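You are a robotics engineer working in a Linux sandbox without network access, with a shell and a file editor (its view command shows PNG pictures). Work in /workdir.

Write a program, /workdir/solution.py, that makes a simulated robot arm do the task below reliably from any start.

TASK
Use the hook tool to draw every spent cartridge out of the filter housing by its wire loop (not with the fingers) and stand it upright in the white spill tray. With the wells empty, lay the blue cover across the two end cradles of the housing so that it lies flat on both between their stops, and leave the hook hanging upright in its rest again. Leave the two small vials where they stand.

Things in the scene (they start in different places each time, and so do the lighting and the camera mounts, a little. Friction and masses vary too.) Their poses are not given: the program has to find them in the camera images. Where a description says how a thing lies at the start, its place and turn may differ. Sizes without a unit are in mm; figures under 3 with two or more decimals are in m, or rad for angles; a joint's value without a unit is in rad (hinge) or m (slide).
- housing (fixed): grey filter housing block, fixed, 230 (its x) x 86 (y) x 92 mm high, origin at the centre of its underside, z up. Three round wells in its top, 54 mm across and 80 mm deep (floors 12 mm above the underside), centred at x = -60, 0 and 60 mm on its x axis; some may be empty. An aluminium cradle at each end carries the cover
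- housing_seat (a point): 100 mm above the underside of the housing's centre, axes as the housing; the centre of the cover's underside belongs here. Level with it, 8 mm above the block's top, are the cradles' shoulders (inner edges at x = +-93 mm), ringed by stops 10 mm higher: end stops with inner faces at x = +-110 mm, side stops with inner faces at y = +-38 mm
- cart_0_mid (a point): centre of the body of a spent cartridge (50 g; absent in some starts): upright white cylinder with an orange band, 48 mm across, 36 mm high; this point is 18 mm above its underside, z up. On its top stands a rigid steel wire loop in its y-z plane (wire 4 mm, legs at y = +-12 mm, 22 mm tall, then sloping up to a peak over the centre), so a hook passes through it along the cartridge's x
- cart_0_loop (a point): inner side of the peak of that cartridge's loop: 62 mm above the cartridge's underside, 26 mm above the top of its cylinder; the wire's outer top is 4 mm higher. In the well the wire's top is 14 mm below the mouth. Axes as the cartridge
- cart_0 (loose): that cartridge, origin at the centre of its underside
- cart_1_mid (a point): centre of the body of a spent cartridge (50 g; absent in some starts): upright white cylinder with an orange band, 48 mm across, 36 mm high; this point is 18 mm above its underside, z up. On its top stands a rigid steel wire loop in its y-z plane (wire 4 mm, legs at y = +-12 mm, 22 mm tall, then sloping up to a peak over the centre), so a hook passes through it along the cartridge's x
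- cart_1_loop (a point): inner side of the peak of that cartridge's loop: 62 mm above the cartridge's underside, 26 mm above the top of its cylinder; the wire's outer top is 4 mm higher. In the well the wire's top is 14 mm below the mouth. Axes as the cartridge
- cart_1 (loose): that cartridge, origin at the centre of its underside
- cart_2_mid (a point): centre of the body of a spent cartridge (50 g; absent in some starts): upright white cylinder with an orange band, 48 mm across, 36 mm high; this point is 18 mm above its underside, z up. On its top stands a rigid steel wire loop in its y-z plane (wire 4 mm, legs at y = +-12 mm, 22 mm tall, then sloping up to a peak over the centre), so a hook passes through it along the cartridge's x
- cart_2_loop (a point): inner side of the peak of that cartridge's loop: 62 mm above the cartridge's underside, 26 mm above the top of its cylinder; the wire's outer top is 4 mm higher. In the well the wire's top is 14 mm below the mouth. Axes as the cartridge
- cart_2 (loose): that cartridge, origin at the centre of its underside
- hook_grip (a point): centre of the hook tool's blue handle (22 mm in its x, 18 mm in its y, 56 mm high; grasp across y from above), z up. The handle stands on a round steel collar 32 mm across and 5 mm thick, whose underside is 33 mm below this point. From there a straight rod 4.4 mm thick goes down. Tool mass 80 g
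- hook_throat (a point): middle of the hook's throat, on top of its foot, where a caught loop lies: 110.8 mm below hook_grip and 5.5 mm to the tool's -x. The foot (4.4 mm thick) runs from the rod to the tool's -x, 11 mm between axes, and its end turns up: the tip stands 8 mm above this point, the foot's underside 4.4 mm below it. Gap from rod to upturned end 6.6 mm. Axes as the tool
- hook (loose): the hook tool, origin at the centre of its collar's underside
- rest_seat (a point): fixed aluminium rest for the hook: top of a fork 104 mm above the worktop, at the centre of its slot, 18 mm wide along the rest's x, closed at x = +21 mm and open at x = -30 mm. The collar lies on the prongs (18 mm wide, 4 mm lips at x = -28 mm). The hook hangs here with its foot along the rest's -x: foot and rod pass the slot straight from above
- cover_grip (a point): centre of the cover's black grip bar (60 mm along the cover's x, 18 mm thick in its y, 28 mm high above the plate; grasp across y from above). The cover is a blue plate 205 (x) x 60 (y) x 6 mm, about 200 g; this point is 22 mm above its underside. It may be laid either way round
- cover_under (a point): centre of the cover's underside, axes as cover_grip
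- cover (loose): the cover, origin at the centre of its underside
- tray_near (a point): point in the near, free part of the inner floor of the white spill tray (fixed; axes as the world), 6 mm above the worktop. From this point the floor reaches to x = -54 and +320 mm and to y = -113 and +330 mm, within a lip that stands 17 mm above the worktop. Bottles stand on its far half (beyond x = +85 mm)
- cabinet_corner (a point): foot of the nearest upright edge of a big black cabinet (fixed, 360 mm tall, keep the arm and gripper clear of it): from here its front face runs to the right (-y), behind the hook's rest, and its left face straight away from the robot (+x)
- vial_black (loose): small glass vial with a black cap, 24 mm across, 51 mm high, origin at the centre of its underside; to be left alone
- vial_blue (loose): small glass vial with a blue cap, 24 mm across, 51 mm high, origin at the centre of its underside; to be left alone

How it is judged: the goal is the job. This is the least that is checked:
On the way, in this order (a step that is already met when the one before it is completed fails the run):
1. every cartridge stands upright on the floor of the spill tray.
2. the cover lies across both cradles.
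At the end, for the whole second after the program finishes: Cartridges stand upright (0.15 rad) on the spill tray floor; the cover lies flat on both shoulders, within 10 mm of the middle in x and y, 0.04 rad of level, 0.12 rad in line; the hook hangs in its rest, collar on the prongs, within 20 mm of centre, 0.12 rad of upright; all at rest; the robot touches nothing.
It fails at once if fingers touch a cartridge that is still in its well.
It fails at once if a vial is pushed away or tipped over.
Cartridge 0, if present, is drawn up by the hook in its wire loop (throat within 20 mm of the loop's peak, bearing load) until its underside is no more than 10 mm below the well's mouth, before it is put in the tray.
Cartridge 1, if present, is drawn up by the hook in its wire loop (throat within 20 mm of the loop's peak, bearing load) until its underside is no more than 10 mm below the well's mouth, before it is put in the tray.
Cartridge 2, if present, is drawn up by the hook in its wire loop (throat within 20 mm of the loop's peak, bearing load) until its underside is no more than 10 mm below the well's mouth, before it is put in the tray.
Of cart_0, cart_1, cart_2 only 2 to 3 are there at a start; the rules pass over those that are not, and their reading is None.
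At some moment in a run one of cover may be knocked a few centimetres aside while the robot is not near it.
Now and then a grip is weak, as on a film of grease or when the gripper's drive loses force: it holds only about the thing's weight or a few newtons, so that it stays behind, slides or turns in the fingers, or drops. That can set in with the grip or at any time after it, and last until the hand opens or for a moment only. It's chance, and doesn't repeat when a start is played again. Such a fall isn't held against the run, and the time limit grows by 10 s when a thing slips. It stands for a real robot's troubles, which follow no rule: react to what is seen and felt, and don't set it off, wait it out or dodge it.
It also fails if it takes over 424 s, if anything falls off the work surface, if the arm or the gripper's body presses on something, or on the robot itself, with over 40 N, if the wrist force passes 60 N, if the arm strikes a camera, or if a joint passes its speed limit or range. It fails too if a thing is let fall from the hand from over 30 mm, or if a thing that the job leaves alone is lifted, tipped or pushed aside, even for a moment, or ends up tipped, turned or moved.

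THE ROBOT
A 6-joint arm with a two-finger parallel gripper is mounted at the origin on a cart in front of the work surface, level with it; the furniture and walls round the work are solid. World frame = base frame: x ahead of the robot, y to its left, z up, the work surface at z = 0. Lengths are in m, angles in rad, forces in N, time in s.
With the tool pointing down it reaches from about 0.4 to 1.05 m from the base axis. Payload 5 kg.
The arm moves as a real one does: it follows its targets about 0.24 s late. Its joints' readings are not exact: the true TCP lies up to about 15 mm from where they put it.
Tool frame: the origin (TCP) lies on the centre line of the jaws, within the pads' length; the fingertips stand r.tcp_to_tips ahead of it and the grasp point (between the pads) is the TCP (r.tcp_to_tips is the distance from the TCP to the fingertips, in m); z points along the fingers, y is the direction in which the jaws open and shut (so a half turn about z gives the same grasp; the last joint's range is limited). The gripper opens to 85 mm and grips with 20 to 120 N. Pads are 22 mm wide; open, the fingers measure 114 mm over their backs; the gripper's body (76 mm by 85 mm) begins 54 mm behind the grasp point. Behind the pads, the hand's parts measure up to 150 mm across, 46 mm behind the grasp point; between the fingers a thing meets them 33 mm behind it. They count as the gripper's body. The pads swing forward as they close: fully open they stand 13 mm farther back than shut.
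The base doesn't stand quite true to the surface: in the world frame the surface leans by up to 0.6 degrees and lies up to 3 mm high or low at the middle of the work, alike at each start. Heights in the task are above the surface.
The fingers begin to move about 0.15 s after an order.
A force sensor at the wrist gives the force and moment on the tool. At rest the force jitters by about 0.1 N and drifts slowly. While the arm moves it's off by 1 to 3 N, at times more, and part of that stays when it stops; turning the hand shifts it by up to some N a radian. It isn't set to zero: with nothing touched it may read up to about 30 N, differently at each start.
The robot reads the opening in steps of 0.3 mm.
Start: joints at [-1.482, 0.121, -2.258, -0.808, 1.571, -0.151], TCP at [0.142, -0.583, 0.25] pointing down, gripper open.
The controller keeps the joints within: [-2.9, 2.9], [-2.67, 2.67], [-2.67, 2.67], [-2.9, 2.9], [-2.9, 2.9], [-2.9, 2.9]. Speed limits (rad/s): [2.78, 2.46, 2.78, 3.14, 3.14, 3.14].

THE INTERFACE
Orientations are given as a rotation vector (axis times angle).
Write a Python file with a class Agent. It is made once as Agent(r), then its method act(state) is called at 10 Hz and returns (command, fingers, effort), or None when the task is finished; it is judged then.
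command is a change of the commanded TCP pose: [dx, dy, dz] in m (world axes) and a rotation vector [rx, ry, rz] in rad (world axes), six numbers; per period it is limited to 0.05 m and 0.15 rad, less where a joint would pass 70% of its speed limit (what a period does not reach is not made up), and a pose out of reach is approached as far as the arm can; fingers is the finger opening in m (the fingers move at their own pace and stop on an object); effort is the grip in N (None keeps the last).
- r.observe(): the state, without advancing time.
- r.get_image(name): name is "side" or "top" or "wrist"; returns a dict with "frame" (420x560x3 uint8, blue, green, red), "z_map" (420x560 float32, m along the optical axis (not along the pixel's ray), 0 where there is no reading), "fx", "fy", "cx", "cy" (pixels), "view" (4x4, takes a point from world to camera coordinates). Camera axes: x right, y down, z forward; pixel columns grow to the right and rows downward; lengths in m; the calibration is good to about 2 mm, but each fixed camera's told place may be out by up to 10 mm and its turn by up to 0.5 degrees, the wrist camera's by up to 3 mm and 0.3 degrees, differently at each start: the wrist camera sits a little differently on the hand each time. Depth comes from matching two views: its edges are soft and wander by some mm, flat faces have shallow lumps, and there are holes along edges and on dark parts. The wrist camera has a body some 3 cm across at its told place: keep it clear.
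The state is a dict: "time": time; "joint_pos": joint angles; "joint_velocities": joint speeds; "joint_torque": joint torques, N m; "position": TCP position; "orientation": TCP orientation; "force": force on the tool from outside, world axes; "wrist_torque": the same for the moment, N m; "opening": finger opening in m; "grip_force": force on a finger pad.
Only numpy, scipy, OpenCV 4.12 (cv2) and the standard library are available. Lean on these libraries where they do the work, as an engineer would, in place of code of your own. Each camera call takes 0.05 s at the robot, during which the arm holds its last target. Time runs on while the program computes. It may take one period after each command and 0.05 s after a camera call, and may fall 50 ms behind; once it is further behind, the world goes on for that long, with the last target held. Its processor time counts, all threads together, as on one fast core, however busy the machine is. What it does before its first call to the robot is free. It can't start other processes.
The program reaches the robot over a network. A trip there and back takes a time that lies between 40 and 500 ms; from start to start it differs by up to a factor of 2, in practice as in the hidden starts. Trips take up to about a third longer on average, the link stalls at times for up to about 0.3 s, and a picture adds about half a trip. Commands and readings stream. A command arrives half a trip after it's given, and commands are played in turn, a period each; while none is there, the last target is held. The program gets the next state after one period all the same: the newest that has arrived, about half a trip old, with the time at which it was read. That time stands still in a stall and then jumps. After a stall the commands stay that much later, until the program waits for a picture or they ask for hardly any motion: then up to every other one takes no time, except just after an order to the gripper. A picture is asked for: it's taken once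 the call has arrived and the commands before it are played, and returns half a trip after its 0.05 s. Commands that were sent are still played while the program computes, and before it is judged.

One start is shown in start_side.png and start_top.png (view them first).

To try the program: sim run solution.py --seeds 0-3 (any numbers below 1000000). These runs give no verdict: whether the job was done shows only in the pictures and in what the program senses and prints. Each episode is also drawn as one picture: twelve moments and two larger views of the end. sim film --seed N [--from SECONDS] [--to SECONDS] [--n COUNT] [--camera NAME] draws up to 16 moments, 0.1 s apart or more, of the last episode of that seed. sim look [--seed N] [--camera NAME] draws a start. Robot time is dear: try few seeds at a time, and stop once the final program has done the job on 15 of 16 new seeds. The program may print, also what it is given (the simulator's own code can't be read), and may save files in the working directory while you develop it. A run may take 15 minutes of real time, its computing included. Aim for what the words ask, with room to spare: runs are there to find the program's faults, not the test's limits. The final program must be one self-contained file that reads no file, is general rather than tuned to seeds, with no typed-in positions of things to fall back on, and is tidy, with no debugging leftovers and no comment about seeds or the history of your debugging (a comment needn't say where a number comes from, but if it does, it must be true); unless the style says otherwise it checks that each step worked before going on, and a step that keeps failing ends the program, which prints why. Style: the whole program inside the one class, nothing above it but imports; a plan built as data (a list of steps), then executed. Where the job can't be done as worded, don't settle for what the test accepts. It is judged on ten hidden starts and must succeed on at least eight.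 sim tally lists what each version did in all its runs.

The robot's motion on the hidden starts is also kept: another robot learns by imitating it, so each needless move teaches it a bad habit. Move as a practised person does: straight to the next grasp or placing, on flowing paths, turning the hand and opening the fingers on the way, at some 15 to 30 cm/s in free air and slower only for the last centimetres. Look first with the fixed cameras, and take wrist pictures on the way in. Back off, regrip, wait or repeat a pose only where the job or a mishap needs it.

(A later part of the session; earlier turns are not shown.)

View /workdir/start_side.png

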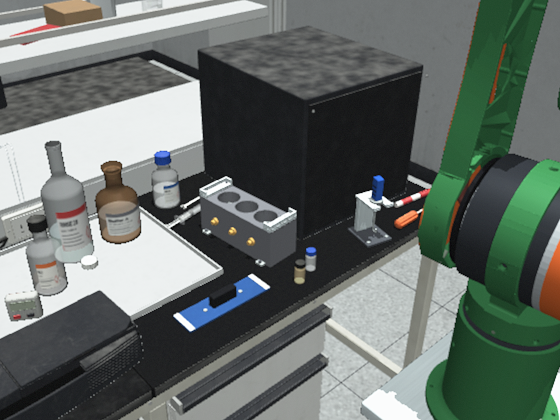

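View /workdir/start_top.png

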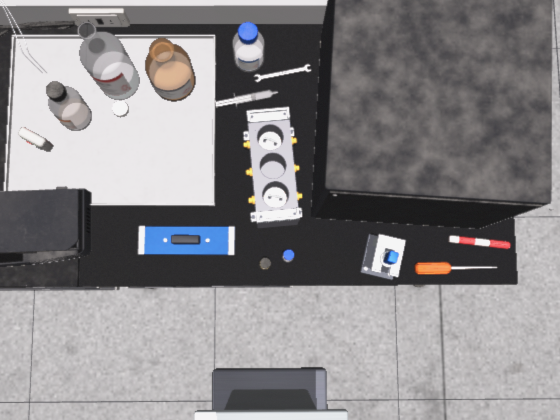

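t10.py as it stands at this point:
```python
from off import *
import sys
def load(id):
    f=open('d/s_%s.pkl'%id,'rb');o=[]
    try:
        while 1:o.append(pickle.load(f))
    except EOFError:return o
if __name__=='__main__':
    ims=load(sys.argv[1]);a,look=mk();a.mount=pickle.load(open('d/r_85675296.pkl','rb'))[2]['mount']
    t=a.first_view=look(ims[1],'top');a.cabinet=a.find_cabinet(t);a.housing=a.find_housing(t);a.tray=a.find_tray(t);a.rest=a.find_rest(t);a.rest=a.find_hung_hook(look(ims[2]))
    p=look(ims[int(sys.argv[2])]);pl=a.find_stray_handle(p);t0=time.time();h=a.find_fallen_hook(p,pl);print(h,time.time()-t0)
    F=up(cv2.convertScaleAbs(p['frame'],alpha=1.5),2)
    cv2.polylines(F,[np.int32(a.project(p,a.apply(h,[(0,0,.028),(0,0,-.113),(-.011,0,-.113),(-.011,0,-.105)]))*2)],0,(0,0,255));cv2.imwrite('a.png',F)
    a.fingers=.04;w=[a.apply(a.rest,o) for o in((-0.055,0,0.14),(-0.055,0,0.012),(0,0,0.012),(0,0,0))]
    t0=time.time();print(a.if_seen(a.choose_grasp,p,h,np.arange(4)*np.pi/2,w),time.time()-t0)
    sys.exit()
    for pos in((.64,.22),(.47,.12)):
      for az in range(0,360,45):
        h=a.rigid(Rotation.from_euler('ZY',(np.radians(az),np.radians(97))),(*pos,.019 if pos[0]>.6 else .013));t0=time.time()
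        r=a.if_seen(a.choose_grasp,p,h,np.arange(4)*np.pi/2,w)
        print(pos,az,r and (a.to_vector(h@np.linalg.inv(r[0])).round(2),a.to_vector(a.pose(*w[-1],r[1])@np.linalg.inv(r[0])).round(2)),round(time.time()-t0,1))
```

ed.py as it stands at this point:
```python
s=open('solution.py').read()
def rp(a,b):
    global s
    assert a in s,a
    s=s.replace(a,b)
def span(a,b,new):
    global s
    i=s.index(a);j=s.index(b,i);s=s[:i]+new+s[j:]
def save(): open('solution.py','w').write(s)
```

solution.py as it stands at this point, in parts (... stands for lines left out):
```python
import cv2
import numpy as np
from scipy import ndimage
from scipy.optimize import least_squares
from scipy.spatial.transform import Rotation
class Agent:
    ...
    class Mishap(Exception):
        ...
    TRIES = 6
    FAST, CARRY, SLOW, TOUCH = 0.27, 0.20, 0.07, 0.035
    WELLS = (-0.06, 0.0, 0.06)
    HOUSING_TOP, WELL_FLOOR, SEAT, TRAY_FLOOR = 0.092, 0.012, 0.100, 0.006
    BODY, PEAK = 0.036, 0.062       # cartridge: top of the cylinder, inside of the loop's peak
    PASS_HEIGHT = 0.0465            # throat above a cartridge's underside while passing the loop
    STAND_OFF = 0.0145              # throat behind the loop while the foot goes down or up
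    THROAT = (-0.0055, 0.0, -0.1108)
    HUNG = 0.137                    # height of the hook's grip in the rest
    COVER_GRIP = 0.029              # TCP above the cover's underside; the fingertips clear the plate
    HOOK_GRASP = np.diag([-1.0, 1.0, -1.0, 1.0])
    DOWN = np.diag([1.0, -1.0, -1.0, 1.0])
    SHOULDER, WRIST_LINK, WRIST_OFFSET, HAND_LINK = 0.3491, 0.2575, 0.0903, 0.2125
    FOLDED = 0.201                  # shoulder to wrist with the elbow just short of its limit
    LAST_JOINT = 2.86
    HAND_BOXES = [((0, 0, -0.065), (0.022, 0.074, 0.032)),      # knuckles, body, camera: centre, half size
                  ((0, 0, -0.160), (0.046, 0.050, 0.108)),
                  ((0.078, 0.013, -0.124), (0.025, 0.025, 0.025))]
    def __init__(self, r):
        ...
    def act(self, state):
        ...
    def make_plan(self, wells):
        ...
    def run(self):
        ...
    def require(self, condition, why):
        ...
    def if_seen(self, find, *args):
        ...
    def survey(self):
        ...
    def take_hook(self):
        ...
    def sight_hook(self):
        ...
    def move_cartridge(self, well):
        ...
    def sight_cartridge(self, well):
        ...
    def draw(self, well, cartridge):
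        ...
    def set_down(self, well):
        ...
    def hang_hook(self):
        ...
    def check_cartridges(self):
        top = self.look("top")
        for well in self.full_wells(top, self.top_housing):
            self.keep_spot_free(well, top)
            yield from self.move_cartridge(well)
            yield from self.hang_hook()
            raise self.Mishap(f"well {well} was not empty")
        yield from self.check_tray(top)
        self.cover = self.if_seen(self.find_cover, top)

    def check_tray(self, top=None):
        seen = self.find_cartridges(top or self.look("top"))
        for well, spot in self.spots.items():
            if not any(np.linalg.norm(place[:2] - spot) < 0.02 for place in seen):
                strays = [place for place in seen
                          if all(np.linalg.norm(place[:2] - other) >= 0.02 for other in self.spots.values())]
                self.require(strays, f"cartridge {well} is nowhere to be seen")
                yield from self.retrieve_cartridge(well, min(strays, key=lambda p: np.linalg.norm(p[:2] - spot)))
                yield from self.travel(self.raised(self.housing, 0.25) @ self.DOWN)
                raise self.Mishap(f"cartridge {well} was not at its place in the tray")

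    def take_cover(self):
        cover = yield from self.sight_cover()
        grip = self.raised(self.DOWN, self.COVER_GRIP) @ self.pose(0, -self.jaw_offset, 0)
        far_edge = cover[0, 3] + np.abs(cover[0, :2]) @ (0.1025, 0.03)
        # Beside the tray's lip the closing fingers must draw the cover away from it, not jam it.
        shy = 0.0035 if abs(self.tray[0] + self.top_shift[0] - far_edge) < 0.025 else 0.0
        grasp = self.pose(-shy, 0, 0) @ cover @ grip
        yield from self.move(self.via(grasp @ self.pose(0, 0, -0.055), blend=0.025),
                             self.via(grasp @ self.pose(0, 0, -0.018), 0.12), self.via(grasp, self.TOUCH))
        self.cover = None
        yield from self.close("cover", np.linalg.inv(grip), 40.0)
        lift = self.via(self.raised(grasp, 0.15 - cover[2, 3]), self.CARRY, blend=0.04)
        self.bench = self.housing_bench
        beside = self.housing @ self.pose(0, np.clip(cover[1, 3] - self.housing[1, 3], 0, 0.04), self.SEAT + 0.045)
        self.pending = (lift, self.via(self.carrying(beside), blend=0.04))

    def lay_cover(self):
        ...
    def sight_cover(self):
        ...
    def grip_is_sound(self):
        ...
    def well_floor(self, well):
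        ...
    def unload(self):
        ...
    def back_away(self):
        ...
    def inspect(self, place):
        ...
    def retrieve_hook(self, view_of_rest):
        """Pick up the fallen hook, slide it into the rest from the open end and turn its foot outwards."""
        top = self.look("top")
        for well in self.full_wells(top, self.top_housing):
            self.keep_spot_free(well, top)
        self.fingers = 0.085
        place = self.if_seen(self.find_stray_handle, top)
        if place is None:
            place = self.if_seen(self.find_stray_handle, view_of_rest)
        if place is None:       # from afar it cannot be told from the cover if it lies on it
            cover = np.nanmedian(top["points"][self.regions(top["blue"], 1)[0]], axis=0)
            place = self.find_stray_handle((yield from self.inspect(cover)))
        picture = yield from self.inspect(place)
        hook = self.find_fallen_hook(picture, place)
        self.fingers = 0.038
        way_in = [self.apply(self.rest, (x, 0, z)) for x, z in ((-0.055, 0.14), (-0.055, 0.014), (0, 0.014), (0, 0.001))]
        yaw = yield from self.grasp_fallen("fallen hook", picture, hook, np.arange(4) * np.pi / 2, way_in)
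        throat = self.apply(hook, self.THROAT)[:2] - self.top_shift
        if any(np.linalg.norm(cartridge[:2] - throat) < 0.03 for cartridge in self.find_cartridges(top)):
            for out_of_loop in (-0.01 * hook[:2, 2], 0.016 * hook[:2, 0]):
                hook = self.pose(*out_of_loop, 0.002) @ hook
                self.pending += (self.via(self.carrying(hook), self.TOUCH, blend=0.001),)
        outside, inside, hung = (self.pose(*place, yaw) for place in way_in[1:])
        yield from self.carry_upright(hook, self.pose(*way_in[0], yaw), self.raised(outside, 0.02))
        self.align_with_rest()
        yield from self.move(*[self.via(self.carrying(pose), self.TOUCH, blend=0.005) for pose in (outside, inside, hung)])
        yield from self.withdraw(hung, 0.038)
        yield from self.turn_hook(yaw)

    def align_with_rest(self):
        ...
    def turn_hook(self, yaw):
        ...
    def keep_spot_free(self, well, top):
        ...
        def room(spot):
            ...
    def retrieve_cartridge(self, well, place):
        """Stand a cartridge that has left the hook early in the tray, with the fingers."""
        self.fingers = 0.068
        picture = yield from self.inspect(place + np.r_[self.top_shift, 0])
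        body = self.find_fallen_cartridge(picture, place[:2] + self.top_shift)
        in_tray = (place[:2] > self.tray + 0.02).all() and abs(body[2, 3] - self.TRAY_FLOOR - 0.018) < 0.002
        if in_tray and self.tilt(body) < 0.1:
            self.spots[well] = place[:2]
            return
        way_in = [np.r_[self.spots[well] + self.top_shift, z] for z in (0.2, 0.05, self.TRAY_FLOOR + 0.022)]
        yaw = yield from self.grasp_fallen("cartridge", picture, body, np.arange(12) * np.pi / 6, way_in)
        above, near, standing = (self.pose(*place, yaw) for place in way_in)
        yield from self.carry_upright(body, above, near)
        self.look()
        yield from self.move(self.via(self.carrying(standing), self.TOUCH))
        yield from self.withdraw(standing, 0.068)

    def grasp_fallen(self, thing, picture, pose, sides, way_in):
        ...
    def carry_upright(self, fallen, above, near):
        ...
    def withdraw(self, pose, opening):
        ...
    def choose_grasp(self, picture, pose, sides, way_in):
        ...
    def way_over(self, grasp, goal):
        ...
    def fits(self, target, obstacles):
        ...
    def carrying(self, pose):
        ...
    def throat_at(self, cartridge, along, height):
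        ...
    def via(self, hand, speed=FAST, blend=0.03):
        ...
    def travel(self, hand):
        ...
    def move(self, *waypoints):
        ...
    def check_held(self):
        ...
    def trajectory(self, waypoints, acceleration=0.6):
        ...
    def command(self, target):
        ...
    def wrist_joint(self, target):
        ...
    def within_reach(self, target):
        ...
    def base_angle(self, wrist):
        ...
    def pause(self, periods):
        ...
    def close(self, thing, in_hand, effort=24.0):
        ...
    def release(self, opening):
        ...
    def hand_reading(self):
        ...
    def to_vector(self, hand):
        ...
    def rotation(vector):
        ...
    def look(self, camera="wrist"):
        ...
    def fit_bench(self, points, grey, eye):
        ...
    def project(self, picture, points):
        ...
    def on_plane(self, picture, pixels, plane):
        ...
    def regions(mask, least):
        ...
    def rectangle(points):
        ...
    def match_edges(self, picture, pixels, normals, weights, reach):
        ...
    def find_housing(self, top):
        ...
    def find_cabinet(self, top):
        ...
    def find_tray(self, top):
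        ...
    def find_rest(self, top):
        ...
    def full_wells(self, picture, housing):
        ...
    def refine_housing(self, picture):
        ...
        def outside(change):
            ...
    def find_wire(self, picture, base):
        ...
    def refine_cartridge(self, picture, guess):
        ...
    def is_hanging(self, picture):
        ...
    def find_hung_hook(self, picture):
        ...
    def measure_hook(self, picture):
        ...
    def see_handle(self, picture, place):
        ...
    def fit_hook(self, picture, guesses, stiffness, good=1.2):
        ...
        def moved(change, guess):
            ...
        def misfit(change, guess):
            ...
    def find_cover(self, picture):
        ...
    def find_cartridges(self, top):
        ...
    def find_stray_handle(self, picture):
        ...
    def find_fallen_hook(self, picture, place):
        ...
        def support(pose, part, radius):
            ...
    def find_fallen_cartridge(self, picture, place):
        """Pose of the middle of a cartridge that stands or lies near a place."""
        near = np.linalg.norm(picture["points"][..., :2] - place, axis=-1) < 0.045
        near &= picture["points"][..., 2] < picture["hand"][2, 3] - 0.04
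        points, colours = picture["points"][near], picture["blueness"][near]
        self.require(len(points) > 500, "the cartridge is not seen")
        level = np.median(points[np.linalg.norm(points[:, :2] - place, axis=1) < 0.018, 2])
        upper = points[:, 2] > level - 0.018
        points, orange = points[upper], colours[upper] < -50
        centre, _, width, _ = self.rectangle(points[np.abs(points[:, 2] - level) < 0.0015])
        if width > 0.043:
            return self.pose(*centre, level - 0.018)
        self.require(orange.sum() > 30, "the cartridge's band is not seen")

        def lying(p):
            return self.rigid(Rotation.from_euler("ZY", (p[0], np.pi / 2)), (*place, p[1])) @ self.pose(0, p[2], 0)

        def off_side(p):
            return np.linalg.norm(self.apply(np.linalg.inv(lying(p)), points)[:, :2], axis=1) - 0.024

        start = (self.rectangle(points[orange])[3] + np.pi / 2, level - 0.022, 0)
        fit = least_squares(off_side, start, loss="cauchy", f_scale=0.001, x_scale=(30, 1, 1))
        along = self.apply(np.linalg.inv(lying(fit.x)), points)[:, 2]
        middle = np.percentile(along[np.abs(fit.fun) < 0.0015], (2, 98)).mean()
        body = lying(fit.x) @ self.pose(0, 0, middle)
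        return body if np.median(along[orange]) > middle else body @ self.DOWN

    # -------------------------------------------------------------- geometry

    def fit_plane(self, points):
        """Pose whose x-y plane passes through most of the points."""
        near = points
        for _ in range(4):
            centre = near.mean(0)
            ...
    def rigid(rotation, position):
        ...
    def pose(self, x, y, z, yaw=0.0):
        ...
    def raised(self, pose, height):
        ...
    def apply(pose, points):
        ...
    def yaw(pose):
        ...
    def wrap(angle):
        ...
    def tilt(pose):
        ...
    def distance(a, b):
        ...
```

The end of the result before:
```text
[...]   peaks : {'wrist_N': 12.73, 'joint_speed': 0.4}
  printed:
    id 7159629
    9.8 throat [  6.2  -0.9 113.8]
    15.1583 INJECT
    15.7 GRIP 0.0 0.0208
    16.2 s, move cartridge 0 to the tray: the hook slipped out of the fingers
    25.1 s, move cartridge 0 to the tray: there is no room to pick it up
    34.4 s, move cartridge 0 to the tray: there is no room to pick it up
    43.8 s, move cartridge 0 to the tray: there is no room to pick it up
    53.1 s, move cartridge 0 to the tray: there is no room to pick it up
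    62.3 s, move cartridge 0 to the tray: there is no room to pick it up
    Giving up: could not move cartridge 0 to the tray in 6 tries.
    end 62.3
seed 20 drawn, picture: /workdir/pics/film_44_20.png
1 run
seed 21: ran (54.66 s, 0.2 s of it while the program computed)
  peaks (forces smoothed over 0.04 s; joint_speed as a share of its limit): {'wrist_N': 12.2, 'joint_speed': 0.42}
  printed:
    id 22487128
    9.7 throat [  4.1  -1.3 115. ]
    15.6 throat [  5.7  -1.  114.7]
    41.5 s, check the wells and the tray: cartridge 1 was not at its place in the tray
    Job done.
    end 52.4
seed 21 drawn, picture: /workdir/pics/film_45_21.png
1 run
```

```bash
cd /workdir; sed -i 's/(-.04,.055),(-.04,.15)/(-.09,.055),(-.09,.15)/' tip.py; sim run tip.py --seeds 21,18; python3 t10.py 7159629 7
```

View /workdir/a.png

```text
seed 21: ran (46.29 s, 1.0 s of it while the program computed)
  peaks (forces smoothed over 0.04 s; joint_speed as a share of its limit): {'wrist_N': 12.35, 'joint_speed': 0.39}
  printed:
    id 43818696
    9.6 throat [  4.2  -1.3 114.9]
    15.6 throat [  5.7  -1.2 114.7]
    39.9 s, check the wells and the tray: there is no room to pick it up
    41.7 s, check the wells and the tray: there is no room to pick it up
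    42.6 s, check the wells and the tray: cartridge 1 is nowhere to be seen
    43.2 s, check the wells and the tray: cartridge 1 is nowhere to be seen
    43.8 s, check the wells and the tray: cartridge 1 is nowhere to be seen
    44.5 s, check the wells and the tray: cartridge 1 is nowhere to be seen
    Giving up: could not check the wells and the tray in 6 tries.
    end 44.5
seed 18: ran (58.07 s, 0.31 s of it while the program computed)
  peaks (forces smoothed over 0.04 s; joint_speed as a share of its limit): {'wrist_N': 14.63, 'joint_speed': 0.39}
  printed:
    id 43821557
    10.4 throat [  6.1  -0.2 113.9]
    44.5 s, check the wells and the tray: cartridge 0 was not at its place in the tray
    Job done.
    end 55.6
seed 18 drawn, picture: /workdir/pics/film_47_18.png
seed 21 drawn, picture: /workdir/pics/film_47_21.png
2 run
[[ 0.0855  0.9961  0.0218  0.608 ]
 [ 0.0584 -0.0269  0.9979  0.3245]
 [ 0.9946 -0.084  -0.0604  0.0199]
 [ 0.      0.      0.      1.    ]] 0.25017619132995605
None 0.08259415626525879
```

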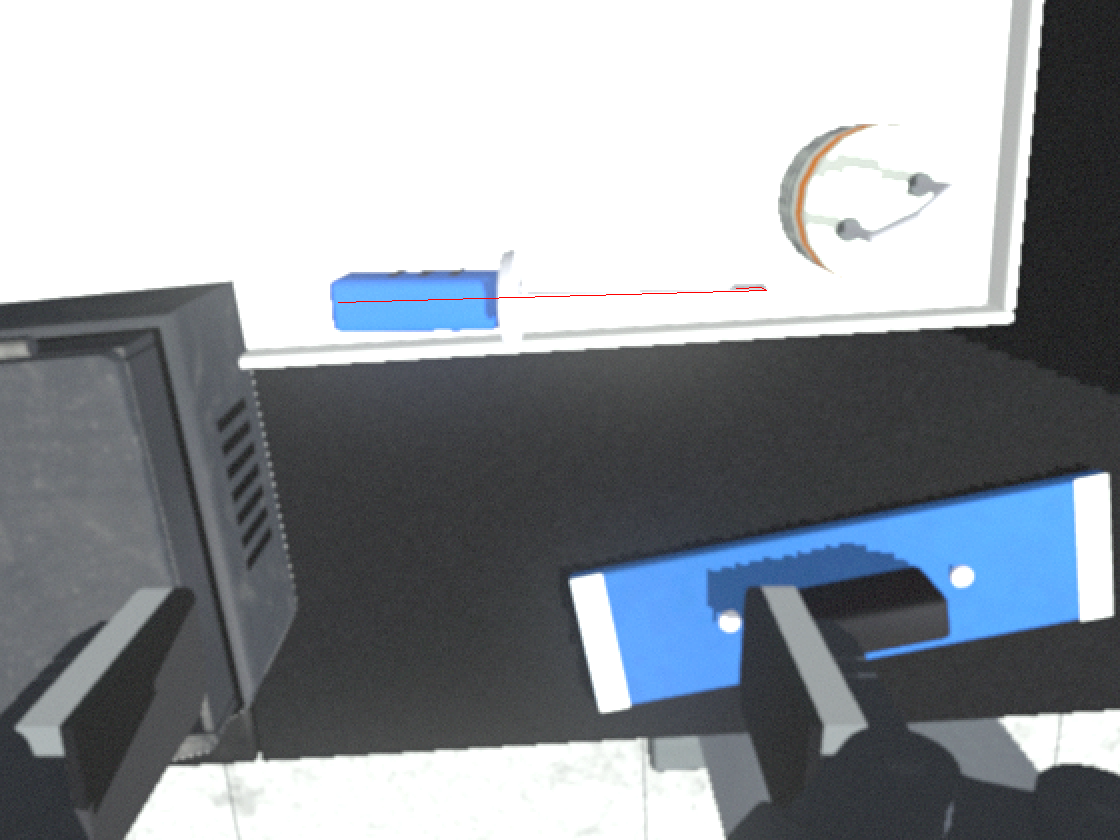

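```bash
cd /workdir; cat > t12.py <<'E'
from t10 import *
log,ims,v=pickle.load(open('d/r_43818696.pkl','rb'));a,look=mk();vars(a).update(v)
a.first_view=look(ims[1],'top');k=[k for k,i in enumerate(ims) if i['name']=='top'][1]
S=a.find_cartridges(look(ims[k],'top'));print(S,a.tray);pl=min(S,key=lambda p:p[0])
p=look(ims[k+1]);b=a.find_fallen_cartridge(p,pl[:2]+a.top_shift);print(b)
F=up(p['frame'],2);an=np.linspace(0,6.3,30)
for z in(-.018,.018):cv2.polylines(F,[np.int32(a.project(p,a.apply(b,np.c_[.024*np.cos(an),.024*np.sin(an),an*0+z]))*2)],0,(0,255*(z>0),255))
cv2.imwrite('a.png',F)
a.fingers=.068;w=[np.r_[a.tray+(.075,.14),z] for z in(.2,.05,.028)]
print(a.if_seen(a.choose_grasp,p,b,np.arange(12)*np.pi/6,w))
p['points'][:]=np.nan
for az in range(0,360,45):
    h=a.rigid(Rotation.from_euler('ZY',(np.radians(az),np.pi/2)),(.65,.22,.03));t0=time.time()
    r=a.if_seen(a.choose_grasp,p,h,np.arange(12)*np.pi/6,w)
    print(az,r and (a.to_vector(h@np.linalg.inv(r[0])).round(2),a.to_vector(a.pose(*w[-1],r[1])@np.linalg.inv(r[0])).round(2)),round(time.time()-t0,1))
E
python3 t12.py
```

View /workdir/a.png

```text
[array([0.6088, 0.2603, 0.045 ]), array([0.6628, 0.1893, 0.0389])] [0.5939 0.1311]
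[[-0.      0.4708  0.8822  0.6031]
 [ 0.      0.8822 -0.4708  0.2577]
 [-1.      0.     -0.      0.0345]
 [ 0.      0.      0.      1.    ]]
(array([[ 0.5  ,  0.   ,  0.866,  0.   ],
       [-0.   , -1.   , -0.   , -0.   ],
       [ 0.866,  0.   , -0.5  ,  0.002],
       [ 0.   ,  0.   ,  0.   ,  1.   ]]), np.float64(4.71238898038469))
0 (array([0.65, 0.22, 0.03, 0.  , 0.52, 0.  ]), array([ 0.67,  0.27,  0.03,  1.83, -1.05,  0.  ])) 0.3
45 (array([ 0.65,  0.22,  0.03,  0.79,  0.7 , -0.  ]), array([ 0.67,  0.27,  0.03,  1.57, -0.87,  0.  ])) 0.3
90 (array([ 0.65,  0.22,  0.03,  1.57,  0.7 , -0.  ]), array([ 0.67,  0.27,  0.03,  1.57, -0.87,  0.  ])) 0.3
135 (array([0.65, 0.22, 0.03, 2.36, 0.52, 0.  ]), array([ 0.67,  0.27,  0.03,  1.83, -1.05,  0.  ])) 0.2
180 (array([ 0.65,  0.22,  0.03,  0.  , -0.35,  0.  ]), array([ 0.67,  0.27,  0.03, -1.05,  1.22,  0.  ])) 0.2
225 (array([ 0.65,  0.22,  0.03, -2.36,  0.35,  0.  ]), array([ 0.67,  0.27,  0.03,  2.09, -1.22, -0.  ])) 0.2
270 (array([ 0.65,  0.22,  0.03,  1.57, -0.7 ,  0.  ]), array([ 0.67,  0.27,  0.03, -1.57,  0.87,  0.  ])) 0.3
315 (array([ 0.65,  0.22,  0.03, -0.79,  0.7 ,  0.  ]), array([ 0.67,  0.27,  0.03,  1.57, -0.87,  0.  ])) 0.3
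```

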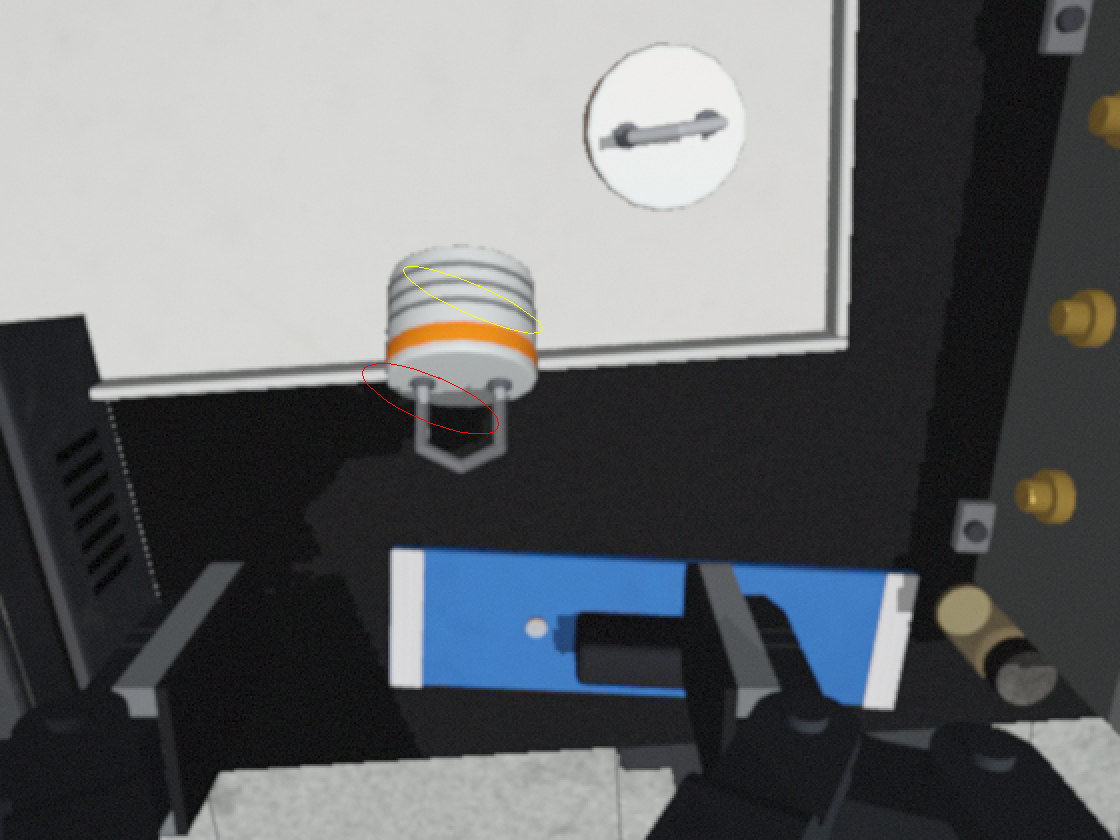

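```bash
cd /workdir; python3 - <<'E'
from ed import *
span("        level = np.median(points[np.linalg.norm(points[:, :2] - place","    # -------------------------------------------------------------- geometry",'''        level = np.median(points[np.linalg.norm(points[:, :2] - place, axis=1) < 0.018, 2])
        upper = np.flatnonzero(points[:, 2] > level - 0.022)[::4]
        points, band = points[upper], colours[upper] < -50

        def body(p):
            return self.rigid(Rotation.from_rotvec((*p[3:], 0)), p[:3])

        def misfit(p):
            x, y, z = self.apply(np.linalg.inv(body(p)), points).T
            return np.r_[np.maximum(np.hypot(x, y) - 0.024, np.abs(z) - 0.018), z[band] - 0.011]

        turns = [(0, 0)] + [(1.4 * np.cos(a), 1.4 * np.sin(a)) for a in np.arange(8) * np.pi / 4]
        fits = [least_squares(misfit, (*np.median(points[:, :2], axis=0), level - 0.02, *turn), loss="cauchy",
                              f_scale=0.001, x_scale=(1, 1, 1, 40, 40), max_nfev=40) for turn in turns]
        return body(min(fits, key=lambda fit: fit.cost).x)

''')
rp("""        seen = self.find_cartridges(top or self.look("top"))
""","""        seen = self.find_cartridges(top or (yield from self.overview()))
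""")
rp("""        top = self.look("top")
        for well in self.full_wells(top, self.top_housing):
            self.keep_spot_free(well, top)
            yield""","""        top = yield from self.overview()
        for well in self.full_wells(top, self.top_housing):
            self.keep_spot_free(well, top)
            yield""")
rp("                yield from self.travel(self.raised(self.housing, 0.25) @ self.DOWN)\n","")
rp("    def take_cover",'''    def overview(self):
        """Top picture, taken with the hand clear of the tray."""
        if self.target[1] > self.tray[1] - 0.03:
            yield from self.travel(self.raised(self.housing, 0.25) @ self.DOWN)
        return self.look("top")

    def take_cover''')
rp("self.tilt(body) < 0.1:","self.tilt(body) < 0.08:")
save()
E
python3 t12.py | head -10;  sim run tip.py --seeds 21; cp pics/$(ls -t pics | head -1) a.png
```

View /workdir/a.png

```text
[array([0.6088, 0.2603, 0.045 ]), array([0.6628, 0.1893, 0.0389])] [0.5939 0.1311]
[[ 0.6143  0.0186 -0.7889  0.6098]
 [ 0.0186  0.9991  0.0381  0.2547]
 [ 0.7889 -0.0381  0.6134  0.0353]
 [ 0.      0.      0.      1.    ]]
(array([[ 0.6428, -0.    , -0.766 , -0.    ],
       [-0.    , -1.    , -0.    , -0.    ],
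       [-0.766 , -0.    , -0.6428,  0.002 ],
       [ 0.    ,  0.    ,  0.    ,  1.    ]]), np.float64(1.3089969389957472))
0 (array([0.65, 0.22, 0.03, 0.  , 0.52, 0.  ]), array([ 0.67,  0.27,  0.03,  1.83, -1.05,  0.  ])) 0.3
seed 21: ran (49.58 s, 0.42 s of it while the program computed)
  peaks (forces smoothed over 0.04 s; joint_speed as a share of its limit): {'wrist_N': 13.2, 'joint_speed': 0.39}
  printed:
    id 4355800
    6.5 s, move cartridge 1 to the tray: the grip has gone weak
    6.9 s, move cartridge 1 to the tray: the hook slipped out of the fingers
    13.5 throat [  5.   -1.2 115.1]
    43.5 s, check the wells and the tray: there is no room to pick it up
    45.1 s, check the wells and the tray: there is no room to pick it up
    45.9 s, check the wells and the tray: cartridge 1 is nowhere to be seen
    46.5 s, check the wells and the tray: cartridge 1 is nowhere to be seen
    47.1 s, check the wells and the tray: cartridge 1 is nowhere to be seen
    47.8 s, check the wells and the tray: cartridge 1 is nowhere to be seen
    Giving up: could not check the wells and the tray in 6 tries.
    end 47.8
seed 21 drawn, picture: /workdir/pics/film_48_21.png
1 run
```

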